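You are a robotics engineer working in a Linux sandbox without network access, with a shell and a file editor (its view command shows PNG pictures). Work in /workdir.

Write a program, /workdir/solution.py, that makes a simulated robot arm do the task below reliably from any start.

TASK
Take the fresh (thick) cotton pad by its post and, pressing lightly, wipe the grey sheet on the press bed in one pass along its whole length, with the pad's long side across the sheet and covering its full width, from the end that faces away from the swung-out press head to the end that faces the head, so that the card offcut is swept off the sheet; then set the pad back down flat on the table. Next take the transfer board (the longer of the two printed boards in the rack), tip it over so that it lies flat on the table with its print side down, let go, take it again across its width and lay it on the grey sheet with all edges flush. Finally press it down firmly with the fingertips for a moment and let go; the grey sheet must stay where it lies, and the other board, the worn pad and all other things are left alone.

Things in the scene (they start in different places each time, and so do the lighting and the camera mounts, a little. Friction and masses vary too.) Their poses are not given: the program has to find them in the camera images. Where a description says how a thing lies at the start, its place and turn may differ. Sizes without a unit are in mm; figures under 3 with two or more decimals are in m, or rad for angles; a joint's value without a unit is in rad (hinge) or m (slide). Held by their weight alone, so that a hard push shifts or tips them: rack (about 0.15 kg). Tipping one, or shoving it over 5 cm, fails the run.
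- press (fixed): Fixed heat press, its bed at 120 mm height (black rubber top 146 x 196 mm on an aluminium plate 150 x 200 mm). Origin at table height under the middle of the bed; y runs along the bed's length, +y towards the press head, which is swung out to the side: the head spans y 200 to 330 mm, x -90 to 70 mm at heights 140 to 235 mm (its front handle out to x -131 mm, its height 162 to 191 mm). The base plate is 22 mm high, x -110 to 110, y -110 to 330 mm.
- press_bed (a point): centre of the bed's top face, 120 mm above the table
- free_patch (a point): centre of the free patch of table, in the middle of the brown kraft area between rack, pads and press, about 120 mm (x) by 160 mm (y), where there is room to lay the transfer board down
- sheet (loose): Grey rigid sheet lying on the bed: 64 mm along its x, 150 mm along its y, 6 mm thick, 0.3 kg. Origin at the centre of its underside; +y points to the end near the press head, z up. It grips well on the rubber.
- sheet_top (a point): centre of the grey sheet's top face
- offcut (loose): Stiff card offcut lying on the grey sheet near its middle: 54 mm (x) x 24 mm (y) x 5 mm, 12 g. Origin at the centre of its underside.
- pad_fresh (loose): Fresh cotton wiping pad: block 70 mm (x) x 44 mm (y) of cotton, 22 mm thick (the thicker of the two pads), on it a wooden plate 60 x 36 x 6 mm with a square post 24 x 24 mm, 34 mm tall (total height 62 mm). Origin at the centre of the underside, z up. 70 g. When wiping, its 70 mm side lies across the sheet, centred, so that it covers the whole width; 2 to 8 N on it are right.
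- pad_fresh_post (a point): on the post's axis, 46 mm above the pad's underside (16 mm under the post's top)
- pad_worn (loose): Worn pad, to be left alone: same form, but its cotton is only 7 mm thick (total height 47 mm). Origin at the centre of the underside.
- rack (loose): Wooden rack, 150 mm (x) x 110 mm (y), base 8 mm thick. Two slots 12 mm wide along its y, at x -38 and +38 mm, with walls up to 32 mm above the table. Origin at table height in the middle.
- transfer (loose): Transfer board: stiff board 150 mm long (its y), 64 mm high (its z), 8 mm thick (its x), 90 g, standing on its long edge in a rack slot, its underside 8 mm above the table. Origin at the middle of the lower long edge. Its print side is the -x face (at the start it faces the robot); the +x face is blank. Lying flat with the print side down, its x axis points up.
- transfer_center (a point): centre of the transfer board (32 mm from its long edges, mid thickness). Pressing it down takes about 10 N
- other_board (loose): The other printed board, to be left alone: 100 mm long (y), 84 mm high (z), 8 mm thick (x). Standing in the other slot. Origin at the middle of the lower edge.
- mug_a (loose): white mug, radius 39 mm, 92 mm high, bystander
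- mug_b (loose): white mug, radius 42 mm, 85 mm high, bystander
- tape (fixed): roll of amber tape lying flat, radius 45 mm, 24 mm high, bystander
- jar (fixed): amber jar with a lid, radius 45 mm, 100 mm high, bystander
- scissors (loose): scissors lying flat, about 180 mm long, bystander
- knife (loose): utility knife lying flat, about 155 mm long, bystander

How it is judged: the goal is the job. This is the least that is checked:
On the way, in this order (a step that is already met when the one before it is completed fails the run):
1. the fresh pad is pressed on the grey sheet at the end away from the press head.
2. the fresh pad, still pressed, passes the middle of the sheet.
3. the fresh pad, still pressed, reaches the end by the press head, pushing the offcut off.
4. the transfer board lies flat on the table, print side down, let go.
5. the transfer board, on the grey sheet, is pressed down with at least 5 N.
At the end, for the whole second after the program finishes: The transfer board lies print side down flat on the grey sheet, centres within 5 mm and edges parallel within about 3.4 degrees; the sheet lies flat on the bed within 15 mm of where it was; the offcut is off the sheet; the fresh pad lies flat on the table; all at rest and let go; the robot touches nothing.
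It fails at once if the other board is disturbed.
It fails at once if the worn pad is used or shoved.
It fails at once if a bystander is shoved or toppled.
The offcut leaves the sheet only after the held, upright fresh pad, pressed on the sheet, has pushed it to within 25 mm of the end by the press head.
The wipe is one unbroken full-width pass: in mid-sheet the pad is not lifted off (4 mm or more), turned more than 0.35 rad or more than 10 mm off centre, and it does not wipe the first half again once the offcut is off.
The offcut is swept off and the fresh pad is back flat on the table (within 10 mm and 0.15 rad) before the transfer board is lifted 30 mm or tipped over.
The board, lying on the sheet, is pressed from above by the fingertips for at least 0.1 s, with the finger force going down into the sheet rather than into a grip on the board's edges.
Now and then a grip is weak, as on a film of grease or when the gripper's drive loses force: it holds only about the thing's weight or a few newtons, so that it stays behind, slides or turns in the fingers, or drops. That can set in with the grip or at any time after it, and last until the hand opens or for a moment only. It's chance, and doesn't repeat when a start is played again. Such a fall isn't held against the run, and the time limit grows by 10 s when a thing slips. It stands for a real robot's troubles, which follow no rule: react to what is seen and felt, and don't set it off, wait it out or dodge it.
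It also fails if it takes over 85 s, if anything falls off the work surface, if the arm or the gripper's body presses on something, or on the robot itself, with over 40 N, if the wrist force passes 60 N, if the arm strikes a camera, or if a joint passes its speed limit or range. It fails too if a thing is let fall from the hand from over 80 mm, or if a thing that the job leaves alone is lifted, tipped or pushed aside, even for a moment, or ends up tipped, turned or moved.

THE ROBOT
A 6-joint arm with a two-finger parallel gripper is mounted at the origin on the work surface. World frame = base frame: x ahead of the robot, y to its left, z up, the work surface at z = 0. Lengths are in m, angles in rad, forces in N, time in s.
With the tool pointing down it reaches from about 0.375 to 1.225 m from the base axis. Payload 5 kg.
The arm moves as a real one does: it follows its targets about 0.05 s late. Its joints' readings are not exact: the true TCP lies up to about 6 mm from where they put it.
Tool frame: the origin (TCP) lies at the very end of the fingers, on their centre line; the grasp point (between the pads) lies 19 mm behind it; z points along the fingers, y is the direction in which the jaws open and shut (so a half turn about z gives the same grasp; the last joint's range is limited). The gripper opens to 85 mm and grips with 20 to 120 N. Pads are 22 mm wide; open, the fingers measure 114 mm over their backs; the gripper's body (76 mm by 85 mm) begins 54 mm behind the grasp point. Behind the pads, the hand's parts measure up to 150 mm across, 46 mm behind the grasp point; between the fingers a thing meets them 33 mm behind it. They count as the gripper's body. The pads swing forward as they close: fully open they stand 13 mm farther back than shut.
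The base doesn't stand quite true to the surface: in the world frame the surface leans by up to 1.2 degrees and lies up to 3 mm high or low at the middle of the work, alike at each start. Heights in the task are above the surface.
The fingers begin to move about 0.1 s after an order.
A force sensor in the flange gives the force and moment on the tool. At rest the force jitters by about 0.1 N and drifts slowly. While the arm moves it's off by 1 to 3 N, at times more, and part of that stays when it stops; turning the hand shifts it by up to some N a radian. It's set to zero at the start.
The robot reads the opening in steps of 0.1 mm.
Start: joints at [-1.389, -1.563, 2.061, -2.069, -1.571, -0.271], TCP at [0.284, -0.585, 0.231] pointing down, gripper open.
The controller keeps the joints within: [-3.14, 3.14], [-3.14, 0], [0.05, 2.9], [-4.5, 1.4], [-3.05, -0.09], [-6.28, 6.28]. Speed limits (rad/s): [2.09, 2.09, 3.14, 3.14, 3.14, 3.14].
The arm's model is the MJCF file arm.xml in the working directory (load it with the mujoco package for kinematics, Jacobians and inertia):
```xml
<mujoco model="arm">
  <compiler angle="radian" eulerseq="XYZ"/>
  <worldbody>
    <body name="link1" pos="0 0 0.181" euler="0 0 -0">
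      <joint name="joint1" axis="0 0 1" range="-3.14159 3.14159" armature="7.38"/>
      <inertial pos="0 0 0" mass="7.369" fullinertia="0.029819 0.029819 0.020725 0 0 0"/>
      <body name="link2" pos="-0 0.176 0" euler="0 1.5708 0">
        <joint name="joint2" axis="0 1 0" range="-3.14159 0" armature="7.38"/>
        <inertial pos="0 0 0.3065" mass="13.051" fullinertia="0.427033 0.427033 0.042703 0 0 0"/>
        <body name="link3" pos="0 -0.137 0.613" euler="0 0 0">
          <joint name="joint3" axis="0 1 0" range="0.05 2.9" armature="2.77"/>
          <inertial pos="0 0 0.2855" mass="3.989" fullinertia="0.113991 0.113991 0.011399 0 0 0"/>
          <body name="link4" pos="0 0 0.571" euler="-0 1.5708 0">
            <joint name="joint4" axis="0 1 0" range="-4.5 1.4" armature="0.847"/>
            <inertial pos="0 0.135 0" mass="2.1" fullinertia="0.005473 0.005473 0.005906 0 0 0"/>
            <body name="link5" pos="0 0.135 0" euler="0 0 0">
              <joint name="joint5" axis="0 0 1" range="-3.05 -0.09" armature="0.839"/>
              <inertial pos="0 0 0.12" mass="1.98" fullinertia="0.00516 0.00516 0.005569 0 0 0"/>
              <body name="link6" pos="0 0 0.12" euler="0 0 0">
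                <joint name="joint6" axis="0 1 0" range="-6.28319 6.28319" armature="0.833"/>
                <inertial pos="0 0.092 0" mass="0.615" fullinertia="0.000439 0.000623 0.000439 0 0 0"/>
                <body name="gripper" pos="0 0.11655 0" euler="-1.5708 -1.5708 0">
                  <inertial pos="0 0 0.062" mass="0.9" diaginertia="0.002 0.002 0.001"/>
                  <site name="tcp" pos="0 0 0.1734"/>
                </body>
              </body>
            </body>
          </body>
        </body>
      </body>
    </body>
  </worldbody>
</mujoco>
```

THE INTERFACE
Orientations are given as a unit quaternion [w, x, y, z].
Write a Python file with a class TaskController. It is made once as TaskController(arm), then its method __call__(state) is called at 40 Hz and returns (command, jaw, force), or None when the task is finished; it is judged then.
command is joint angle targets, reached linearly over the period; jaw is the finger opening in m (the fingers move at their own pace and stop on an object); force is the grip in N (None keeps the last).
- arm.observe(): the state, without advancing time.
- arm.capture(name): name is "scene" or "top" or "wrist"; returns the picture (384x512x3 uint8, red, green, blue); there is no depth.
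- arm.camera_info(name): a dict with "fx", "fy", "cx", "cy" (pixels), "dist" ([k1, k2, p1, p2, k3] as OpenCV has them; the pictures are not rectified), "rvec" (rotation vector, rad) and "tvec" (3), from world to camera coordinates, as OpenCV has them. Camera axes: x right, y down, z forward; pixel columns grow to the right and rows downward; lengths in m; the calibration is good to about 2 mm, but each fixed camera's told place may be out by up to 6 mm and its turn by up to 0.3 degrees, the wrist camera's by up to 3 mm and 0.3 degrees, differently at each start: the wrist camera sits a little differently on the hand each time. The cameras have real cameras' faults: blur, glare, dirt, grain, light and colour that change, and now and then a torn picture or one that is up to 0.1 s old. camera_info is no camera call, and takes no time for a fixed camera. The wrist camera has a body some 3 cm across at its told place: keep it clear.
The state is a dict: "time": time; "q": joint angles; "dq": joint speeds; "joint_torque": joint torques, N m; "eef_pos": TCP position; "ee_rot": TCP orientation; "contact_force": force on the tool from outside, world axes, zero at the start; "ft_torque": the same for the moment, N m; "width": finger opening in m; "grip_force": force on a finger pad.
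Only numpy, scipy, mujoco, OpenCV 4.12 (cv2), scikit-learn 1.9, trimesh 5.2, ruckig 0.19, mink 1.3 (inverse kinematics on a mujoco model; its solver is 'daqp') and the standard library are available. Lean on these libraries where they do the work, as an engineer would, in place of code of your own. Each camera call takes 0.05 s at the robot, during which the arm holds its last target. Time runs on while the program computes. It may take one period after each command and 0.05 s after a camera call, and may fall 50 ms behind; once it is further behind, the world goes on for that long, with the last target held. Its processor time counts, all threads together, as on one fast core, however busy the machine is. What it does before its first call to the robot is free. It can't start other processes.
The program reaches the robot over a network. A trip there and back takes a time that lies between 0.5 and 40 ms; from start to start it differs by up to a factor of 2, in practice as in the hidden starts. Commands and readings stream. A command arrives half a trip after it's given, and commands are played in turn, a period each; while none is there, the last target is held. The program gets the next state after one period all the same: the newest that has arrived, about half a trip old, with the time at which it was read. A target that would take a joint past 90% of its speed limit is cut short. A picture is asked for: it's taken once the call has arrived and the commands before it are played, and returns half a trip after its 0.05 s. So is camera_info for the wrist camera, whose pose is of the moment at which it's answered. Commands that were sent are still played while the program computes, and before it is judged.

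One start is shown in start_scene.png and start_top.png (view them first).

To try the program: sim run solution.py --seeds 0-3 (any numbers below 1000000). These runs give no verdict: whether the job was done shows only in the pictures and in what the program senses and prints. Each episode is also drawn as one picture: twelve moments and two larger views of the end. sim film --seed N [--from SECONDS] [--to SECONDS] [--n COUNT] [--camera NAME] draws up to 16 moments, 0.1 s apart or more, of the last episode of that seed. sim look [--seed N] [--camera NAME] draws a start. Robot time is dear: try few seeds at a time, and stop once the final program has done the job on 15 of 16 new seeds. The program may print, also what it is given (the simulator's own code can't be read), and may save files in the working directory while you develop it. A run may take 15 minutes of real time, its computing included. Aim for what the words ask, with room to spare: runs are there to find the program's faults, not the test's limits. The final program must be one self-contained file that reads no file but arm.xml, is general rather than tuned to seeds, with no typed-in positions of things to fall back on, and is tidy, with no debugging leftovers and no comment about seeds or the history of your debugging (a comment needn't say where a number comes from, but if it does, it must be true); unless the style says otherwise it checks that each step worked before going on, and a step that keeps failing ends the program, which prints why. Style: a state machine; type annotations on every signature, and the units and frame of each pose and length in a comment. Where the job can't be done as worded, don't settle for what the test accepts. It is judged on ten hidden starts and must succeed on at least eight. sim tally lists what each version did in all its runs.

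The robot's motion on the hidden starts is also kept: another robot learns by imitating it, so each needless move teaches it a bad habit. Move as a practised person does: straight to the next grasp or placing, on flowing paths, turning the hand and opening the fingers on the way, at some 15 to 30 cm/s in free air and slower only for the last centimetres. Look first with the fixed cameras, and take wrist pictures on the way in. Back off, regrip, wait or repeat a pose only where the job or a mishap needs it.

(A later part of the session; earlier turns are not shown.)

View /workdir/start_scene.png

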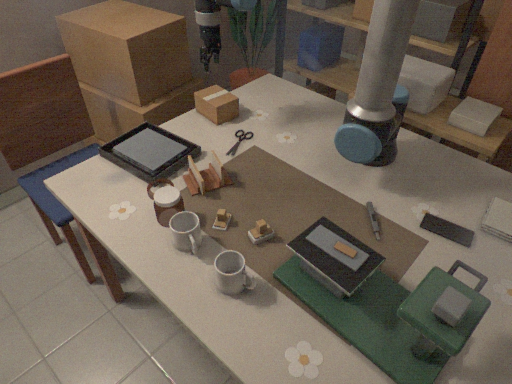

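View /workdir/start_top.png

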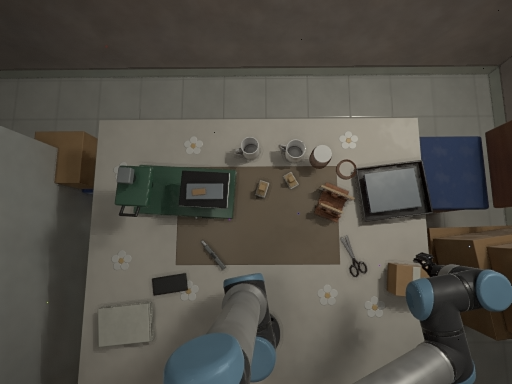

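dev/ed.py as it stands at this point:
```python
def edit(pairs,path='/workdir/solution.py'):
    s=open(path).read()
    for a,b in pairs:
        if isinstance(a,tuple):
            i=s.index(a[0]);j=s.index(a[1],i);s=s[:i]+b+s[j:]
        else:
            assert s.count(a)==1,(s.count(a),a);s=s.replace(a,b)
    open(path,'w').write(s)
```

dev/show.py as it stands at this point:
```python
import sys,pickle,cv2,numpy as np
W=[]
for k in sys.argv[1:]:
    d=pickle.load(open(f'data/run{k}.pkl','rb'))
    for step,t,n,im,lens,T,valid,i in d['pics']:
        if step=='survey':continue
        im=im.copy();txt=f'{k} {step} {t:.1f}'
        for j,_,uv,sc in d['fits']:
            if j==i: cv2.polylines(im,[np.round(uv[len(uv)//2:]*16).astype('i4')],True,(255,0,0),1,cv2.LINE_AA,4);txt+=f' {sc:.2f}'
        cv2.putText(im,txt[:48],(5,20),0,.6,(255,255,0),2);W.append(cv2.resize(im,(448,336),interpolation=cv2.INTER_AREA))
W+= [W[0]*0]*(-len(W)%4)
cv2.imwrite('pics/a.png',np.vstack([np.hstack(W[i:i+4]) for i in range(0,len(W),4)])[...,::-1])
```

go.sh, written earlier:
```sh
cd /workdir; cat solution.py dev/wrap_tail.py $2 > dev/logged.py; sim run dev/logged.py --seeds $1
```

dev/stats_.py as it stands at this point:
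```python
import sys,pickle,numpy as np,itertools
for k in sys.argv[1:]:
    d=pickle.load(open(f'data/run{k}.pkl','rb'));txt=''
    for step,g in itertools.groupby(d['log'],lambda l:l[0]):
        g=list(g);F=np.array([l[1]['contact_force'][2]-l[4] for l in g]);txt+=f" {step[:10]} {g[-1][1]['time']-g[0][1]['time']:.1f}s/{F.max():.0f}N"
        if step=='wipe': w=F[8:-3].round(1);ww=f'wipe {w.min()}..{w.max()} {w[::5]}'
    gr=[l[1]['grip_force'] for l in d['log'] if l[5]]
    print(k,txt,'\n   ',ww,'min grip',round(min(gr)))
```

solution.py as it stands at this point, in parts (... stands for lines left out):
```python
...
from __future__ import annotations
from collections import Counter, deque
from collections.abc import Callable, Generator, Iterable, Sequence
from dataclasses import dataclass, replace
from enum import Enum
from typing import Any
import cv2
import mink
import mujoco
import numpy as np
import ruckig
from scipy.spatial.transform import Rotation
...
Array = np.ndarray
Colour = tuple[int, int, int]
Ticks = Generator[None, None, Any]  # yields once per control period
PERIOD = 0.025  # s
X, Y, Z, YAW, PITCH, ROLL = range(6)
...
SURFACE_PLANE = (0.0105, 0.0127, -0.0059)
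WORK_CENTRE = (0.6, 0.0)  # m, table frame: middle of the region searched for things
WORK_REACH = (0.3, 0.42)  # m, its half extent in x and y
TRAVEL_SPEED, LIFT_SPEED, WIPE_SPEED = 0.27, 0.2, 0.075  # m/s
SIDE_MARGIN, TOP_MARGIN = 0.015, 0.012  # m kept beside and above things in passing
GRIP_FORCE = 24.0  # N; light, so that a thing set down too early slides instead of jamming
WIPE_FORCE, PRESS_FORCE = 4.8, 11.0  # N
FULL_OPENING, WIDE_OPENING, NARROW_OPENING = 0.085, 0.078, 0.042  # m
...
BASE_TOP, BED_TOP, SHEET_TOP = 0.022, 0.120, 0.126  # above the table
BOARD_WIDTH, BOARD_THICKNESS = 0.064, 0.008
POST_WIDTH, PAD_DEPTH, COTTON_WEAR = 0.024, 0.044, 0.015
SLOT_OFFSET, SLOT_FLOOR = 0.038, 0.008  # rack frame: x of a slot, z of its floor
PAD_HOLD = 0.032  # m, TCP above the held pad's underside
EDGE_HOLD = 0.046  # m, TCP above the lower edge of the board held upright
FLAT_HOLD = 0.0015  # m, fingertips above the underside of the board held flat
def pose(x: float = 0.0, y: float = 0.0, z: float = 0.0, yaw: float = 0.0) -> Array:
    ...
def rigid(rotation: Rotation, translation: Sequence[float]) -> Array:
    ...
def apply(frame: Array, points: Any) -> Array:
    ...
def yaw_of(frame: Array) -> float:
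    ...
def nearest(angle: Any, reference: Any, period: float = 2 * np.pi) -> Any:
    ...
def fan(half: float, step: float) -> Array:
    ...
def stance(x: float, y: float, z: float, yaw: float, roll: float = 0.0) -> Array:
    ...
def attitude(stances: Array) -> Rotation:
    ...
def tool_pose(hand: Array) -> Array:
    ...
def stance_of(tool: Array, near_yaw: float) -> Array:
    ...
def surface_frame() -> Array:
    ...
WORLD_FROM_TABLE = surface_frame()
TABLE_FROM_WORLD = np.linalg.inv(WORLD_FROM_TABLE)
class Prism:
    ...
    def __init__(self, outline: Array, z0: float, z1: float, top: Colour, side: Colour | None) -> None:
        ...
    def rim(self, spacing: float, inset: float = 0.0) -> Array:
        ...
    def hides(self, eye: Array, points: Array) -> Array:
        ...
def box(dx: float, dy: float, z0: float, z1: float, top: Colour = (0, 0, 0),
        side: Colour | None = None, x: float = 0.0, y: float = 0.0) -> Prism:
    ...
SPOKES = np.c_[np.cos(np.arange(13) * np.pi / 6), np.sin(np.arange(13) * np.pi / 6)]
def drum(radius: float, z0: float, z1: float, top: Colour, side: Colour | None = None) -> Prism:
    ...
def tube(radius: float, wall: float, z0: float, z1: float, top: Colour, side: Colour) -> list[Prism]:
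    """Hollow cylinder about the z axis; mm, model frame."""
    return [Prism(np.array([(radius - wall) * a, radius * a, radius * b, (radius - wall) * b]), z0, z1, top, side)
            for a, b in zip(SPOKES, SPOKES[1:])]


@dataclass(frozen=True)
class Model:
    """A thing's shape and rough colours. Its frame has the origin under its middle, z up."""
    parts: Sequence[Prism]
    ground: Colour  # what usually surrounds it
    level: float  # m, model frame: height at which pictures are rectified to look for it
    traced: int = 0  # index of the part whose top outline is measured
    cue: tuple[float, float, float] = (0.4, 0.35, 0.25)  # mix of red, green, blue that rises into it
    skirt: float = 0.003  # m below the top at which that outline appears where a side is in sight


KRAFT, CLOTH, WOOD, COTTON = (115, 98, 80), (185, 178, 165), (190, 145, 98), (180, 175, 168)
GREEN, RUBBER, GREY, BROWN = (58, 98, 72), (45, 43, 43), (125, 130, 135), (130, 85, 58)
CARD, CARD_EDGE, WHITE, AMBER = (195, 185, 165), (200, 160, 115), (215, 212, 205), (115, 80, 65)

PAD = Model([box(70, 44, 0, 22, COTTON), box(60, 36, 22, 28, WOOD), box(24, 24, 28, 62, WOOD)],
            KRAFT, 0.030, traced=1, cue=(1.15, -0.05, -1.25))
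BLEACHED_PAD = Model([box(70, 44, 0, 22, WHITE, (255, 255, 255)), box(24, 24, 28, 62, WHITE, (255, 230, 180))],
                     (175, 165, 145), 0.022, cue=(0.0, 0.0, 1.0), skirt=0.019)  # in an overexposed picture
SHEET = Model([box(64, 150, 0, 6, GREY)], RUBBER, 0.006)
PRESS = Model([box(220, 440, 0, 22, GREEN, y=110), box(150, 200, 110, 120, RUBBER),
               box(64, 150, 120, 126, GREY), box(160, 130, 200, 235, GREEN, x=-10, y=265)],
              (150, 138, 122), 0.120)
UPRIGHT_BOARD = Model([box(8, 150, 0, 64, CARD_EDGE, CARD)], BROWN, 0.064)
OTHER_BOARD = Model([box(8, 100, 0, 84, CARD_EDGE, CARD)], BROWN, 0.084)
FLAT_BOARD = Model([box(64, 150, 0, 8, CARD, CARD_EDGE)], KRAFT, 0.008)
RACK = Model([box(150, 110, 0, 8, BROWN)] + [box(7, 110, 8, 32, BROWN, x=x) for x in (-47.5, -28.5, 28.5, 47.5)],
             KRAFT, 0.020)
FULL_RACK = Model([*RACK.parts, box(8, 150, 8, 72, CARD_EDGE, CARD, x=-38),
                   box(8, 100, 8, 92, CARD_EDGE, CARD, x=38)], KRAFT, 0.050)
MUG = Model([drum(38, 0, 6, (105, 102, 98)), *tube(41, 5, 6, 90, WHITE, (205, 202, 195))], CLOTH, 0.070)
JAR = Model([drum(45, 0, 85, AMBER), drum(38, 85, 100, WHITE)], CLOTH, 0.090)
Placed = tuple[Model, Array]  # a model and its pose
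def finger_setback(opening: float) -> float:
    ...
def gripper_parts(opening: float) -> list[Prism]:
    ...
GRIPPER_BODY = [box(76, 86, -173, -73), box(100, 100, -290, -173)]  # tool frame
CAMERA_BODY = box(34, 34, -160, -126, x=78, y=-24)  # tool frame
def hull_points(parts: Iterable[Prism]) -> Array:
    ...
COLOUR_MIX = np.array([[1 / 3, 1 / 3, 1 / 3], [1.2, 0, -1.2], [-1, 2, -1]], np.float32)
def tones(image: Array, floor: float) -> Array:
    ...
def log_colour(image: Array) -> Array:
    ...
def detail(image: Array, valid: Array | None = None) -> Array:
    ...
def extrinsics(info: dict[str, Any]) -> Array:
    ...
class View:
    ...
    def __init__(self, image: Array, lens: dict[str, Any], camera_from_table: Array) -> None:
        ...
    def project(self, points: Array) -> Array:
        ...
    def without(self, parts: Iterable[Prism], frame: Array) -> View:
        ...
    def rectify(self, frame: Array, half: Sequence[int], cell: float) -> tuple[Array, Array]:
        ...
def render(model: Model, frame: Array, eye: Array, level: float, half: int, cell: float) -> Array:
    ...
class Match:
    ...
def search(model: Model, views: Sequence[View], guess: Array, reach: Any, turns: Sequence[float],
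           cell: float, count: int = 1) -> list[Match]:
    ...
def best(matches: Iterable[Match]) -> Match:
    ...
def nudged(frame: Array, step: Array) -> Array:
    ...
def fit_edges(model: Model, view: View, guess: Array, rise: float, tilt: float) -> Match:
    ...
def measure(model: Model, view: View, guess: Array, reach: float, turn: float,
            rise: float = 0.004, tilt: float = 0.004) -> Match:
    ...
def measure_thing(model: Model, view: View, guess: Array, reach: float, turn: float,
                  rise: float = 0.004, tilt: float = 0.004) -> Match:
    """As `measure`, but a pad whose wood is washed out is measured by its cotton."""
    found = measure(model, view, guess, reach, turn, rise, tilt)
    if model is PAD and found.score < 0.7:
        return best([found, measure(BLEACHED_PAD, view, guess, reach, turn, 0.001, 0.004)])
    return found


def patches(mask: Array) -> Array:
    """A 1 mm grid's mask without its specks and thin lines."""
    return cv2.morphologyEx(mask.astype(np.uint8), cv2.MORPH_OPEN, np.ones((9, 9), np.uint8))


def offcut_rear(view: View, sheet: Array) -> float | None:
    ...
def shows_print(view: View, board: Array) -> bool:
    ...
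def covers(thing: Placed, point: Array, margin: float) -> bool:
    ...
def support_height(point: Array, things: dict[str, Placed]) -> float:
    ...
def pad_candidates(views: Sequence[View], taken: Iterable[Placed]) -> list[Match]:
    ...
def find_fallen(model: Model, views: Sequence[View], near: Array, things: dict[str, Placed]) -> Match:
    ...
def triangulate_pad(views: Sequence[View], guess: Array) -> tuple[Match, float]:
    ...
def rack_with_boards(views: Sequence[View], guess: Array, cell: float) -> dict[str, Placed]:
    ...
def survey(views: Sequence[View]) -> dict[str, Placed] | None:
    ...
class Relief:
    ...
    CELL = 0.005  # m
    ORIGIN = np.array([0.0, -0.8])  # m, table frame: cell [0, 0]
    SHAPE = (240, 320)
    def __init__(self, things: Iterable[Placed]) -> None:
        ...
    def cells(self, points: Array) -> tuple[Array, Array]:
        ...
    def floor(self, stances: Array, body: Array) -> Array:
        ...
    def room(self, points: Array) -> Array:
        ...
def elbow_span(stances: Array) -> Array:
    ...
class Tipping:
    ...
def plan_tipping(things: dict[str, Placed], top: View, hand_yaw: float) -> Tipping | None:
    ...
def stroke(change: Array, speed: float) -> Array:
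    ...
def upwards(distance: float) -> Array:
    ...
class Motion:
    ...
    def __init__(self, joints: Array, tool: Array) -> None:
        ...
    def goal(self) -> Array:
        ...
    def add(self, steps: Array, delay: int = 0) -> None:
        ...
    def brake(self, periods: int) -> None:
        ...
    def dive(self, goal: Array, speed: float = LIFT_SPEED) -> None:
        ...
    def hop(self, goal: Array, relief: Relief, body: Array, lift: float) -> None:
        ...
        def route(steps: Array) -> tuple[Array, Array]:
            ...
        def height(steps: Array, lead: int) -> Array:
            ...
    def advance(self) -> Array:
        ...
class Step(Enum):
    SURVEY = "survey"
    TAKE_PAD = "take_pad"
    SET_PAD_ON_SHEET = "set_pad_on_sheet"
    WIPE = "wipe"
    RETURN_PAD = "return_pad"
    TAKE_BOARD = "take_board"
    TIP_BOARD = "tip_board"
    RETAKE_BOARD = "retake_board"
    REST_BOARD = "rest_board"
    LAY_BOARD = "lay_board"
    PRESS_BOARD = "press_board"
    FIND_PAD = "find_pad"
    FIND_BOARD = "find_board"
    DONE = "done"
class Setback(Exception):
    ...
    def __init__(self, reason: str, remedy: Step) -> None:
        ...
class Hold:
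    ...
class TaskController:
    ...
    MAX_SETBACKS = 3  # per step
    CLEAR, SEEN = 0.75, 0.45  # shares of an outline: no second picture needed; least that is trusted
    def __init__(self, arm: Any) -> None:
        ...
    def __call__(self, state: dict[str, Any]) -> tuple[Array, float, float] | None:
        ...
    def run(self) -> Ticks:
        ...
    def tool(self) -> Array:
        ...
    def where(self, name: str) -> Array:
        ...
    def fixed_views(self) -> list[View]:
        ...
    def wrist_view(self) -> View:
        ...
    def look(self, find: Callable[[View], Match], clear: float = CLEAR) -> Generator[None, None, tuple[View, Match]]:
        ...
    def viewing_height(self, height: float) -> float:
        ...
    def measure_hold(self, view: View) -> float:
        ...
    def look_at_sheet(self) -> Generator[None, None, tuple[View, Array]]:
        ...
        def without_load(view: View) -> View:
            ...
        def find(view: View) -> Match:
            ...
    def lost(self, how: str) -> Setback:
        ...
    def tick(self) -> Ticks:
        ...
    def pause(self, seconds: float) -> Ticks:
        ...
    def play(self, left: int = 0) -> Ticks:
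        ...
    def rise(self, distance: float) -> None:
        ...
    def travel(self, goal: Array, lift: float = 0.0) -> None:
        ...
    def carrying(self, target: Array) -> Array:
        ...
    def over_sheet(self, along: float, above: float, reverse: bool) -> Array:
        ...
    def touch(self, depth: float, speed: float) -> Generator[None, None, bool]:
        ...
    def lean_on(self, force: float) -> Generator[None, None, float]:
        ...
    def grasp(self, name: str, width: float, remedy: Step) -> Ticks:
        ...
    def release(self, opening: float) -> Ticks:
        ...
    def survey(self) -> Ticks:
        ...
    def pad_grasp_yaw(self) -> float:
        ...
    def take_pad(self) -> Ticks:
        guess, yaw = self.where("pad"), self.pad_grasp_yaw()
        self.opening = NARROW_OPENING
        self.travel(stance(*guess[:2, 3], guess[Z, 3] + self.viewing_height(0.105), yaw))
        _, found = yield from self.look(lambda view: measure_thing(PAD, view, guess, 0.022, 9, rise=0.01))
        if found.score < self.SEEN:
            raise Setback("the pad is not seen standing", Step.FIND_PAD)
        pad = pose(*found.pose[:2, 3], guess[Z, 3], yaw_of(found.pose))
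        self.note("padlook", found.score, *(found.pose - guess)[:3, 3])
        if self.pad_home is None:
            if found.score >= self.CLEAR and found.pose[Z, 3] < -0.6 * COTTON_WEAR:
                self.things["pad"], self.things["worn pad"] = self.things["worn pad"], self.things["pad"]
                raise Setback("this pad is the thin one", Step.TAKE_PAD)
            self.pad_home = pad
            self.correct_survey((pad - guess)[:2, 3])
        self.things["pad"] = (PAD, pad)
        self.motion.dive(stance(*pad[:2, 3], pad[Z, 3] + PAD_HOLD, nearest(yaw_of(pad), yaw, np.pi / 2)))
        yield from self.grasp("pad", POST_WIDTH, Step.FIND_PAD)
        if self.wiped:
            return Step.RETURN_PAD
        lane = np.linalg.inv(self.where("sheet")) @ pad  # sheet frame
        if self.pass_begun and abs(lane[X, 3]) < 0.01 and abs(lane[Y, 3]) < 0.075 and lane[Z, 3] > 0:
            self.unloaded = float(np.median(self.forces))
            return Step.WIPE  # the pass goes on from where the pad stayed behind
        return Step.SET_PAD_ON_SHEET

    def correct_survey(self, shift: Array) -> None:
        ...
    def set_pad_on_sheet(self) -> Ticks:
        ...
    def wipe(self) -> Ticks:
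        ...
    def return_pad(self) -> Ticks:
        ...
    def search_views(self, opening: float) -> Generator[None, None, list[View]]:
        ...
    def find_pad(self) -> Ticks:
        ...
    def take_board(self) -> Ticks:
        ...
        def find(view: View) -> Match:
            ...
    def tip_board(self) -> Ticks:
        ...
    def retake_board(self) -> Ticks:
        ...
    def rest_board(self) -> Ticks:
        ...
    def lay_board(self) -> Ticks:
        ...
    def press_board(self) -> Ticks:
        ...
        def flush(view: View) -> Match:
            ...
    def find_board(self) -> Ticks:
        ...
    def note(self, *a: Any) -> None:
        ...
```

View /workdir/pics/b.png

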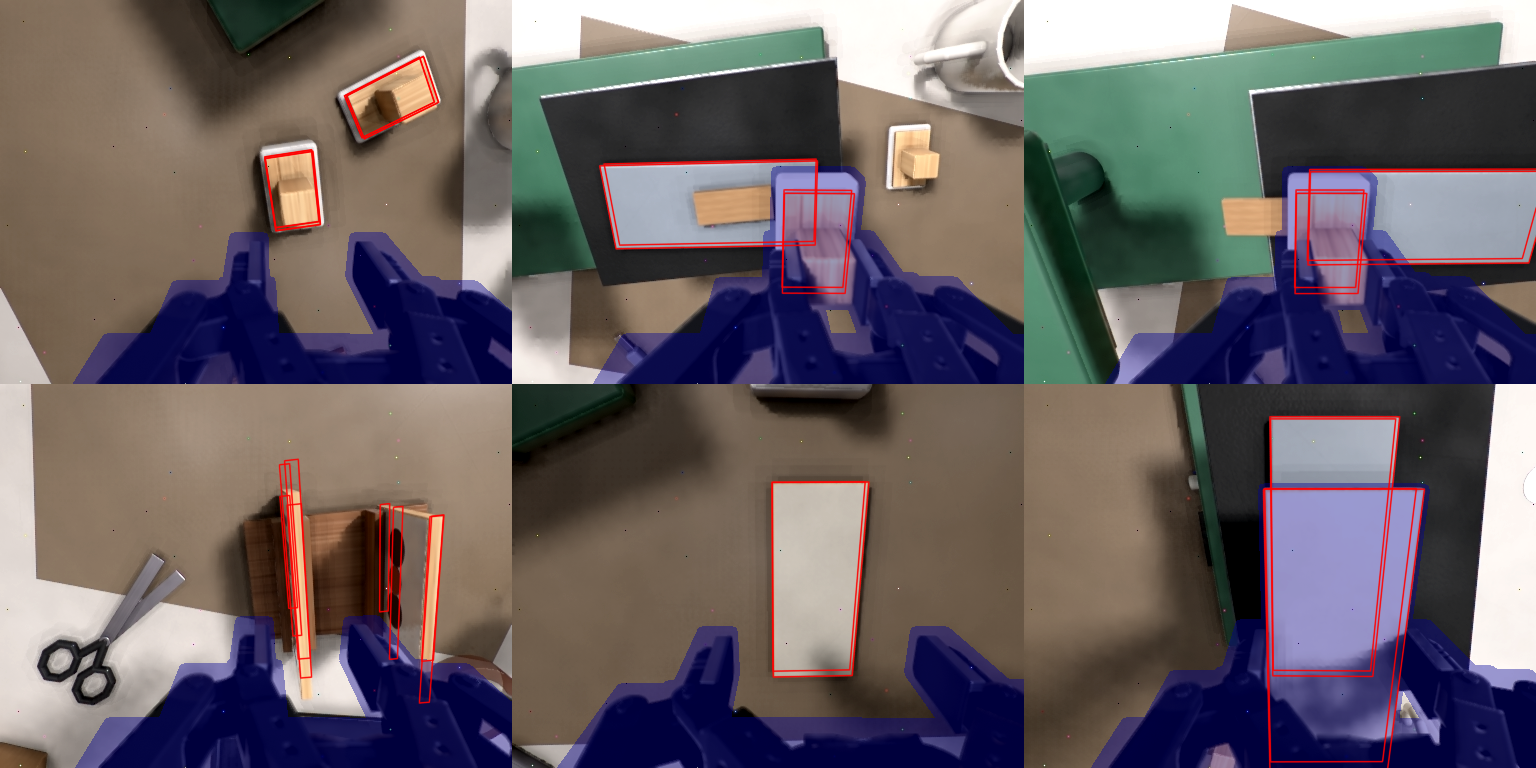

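```bash
cd /workdir; cat > dev/e4.py <<'E'
from ed import edit
edit([
('cue=(1.15, -0.05, -1.25))','cue=(1.15, -0.05, -1.25), skirt=0.0015)'),
(('    found = measure(model, view, guess, reach, turn, rise, tilt)\n    if model is PAD','def patches'),'''    if model is not PAD:
        return measure(model, view, guess, reach, turn, rise, tilt)
    image, valid = view.rectify(guess @ pose(z=PAD.level), (12, 7), 0.002)
    washed_out = np.sum((image.min(axis=2) > 215) * valid) > 0.5 * valid.sum()
    found = Match(0.0, guess) if washed_out else measure(PAD, view, guess, reach, turn, rise, tilt)
    if found.score < 0.8:
        return best([found, measure(BLEACHED_PAD, view, guess, reach, turn, 0.001, 0.004)])
    return found


'''),
('found.score >= self.CLEAR and found.pose[Z, 3] < -0.6','found.score > 0.9 and found.pose[Z, 3] < -0.6'),
])
E
(cd dev; python e4.py); sed -i "s/txt=''/txt=ww=''/; s/round(min(gr))/round(min(gr or [0]))/" dev/stats_.py; bash dev/go.sh 0; bash dev/go.sh 3-5; python dev/stats_.py 4 5 6 7; python dev/show.py 4 5
```

View /workdir/pics/a.png

```text
seed 0: ran (27.95 s, 1.08 s of it while the program computed)
  peaks (forces smoothed over 0.04 s; joint_speed as a share of its limit): {'wrist_N': 14.29, 'joint_speed': 0.82}
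  printed:
        padlook [1000.0, -1.3, -0.7, 1.3]
        offcut [16.0, None]
        pad [424.7, 105.3, 0.9, 1.3, -1.3, 2.1, 32.0]
        sunk [0.5]
        home [525.7, -62.8, -0.6]
        rack [433.7, 2.7, -3.9, 1.4]
        tip [401.4, -116.0, -0.7]
        flat [1000.0, -2.4, 4.5, -0.1, 7.3]
        table [395.9, -117.0, -0.5]
        lay [0.6, 1.5, 0.8, -0.8, -4.6]
        press [444.0, 163.0, 0.5]
        final [0.2, 0.4, 10.4, -0.1]
    done after 26.6 s
        log 4
seed 0 drawn, picture: /workdir/pics/film_22_0.png
1 run
seed 3: ran (30.31 s, 0.94 s of it while the program computed)
  peaks (forces smoothed over 0.04 s; joint_speed as a share of its limit): {'wrist_N': 18.26, 'joint_speed': 0.62}
  printed:
        padlook [1000.0, 1.4, 5.7, -0.8]
        offcut [-42.0, -37.0]
        pad [625.5, 131.1, -4.3, -1.0, -0.2, 0.3, 32.0]
        sunk [0.4]
        home [578.4, -44.5, -0.0]
        rack [791.4, 0.7, 3.2, 1.1]
        tip [469.1, -104.0, -0.6]
        flat [995.5, 2.9, 3.4, 1.8, 4.0]
        table [468.8, -106.1, -0.7]
        lay [0.0, 1.3, 0.0, 0.0, -4.6]
        press [607.3, 197.0, -0.1]
        final [0.6, 0.0, 7.7, -0.7]
    done after 28.9 s
        log 6
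seed 4: ran (29.62 s, 0.89 s of it while the program computed)
  peaks (forces smoothed over 0.04 s; joint_speed as a share of its limit): {'wrist_N': 20.27, 'joint_speed': 0.56}
  printed:
        padlook [1000.0, 7.6, 4.6, -5.5]
        offcut [7.0, 7.0]
        pad [510.3, 194.6, 0.8, -2.5, 0.7, 0.3, 32.0]
        sunk [0.3]
        home [614.5, 54.1, -0.5]
        rack [939.8, 2.4, 3.2, -2.3]
        tip [515.3, -12.2, -0.6]
        flat [1000.0, 1.8, 3.1, -1.1, 12.7]
        table [513.9, -14.6, -0.7]
        lay [0.2, -1.3, 0.5, -0.3, -4.6]
        press [510.0, 258.9, 0.2]
        final [0.5, -0.4, 4.6, 0.5]
    done after 28.2 s
        log 5
seed 5: ran (34.69 s, 1.35 s of it while the program computed)
  peaks (forces smoothed over 0.04 s; joint_speed as a share of its limit): {'wrist_N': 18.26, 'joint_speed': 0.5}
  printed:
        padlook [1000.0, 6.1, 2.3, -2.7]
    6.0 s, set_pad_on_sheet: the pad slipped from the fingers
        findpad [379.1, 564.1, 86.3, 0.0]
        padlook [965.9, -0.6, 2.1, -3.7]
        offcut [-4.0, -4.0]
        pad [489.5, 189.6, 0.7, -0.6, 0.7, 1.0, 32.0]
        sunk [0.4]
        home [563.9, 85.7, -0.4]
        rack [969.9, -1.3, -0.3, -0.8]
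        tip [547.2, -27.2, -0.6]
        flat [1000.0, 2.3, 3.5, -1.7, 9.4]
        table [546.3, -29.2, -0.8]
        lay [0.3, -0.7, 0.3, -0.4, -4.6]
        press [487.1, 254.9, 0.2]
        final [0.7, 0.2, 6.5, 1.0]
    done after 33.3 s
        log 7
seed 3 drawn, picture: /workdir/pics/film_25_3.png
seed 4 drawn, picture: /workdir/pics/film_25_4.png
seed 5 drawn, picture: /workdir/pics/film_25_5.png
3 run
4  survey 0.0s/-0N take_pad 3.9s/4N set_pad_on 2.4s/2N wipe 2.1s/6N return_pad 2.7s/15N take_board 2.7s/5N tip_board 2.8s/10N retake_boa 3.2s/32N lay_board 2.9s/12N press_boar 2.5s/11N done 0.0s/-1N 
    wipe 2.4..5.1 [2.7 2.5 2.8 2.8 3.6 3.9 3.9 4.1 3.5 3.8 4.4 4.3 4.5 3.8 4.5] min grip 23
5  survey 0.0s/-0N take_pad 4.4s/10N set_pad_on 2.4s/1N wipe 2.2s/6N return_pad 2.8s/15N take_board 3.3s/2N tip_board 2.9s/10N retake_boa 3.3s/23N lay_board 3.2s/9N press_boar 2.6s/11N done 0.0s/-0N 
    wipe 2.0..5.6 [2.  3.3 4.3 3.6 4.  4.4 4.  5.  4.1 5.3 4.1 4.8 4.2 4.8 4.9 4.8] min grip 24
6  survey 0.0s/-0N take_pad 4.0s/1N set_pad_on 3.2s/2N wipe 2.4s/8N return_pad 2.7s/12N take_board 3.0s/2N tip_board 2.7s/10N retake_boa 3.3s/21N lay_board 3.5s/8N press_boar 2.7s/11N done 0.0s/-0N 
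    wipe 0.5..5.7 [0.5 2.8 3.  3.2 3.5 4.2 4.6 4.6 5.5 4.9 4.6 5.3 4.1 4.9 5.4 4.3 5.2 4.5] min grip 4
7  survey 0.0s/-0N take_pad 4.5s/7N set_pad_on 0.6s/2N find_pad 0.7s/1N take_pad 3.3s/8N set_pad_on 2.4s/2N wipe 2.2s/6N return_pad 2.7s/12N take_board 3.6s/3N tip_board 2.8s/9N retake_boa 3.3s/20N lay_board 3.2s/7N press_boar 2.6s/12N done 0.0s/-0N 
    wipe 2.3..5.3 [2.3 3.7 3.1 2.7 3.9 4.5 5.  4.2 4.4 5.1 3.9 4.6 4.  4.8 5.  4.6] min grip 0
```

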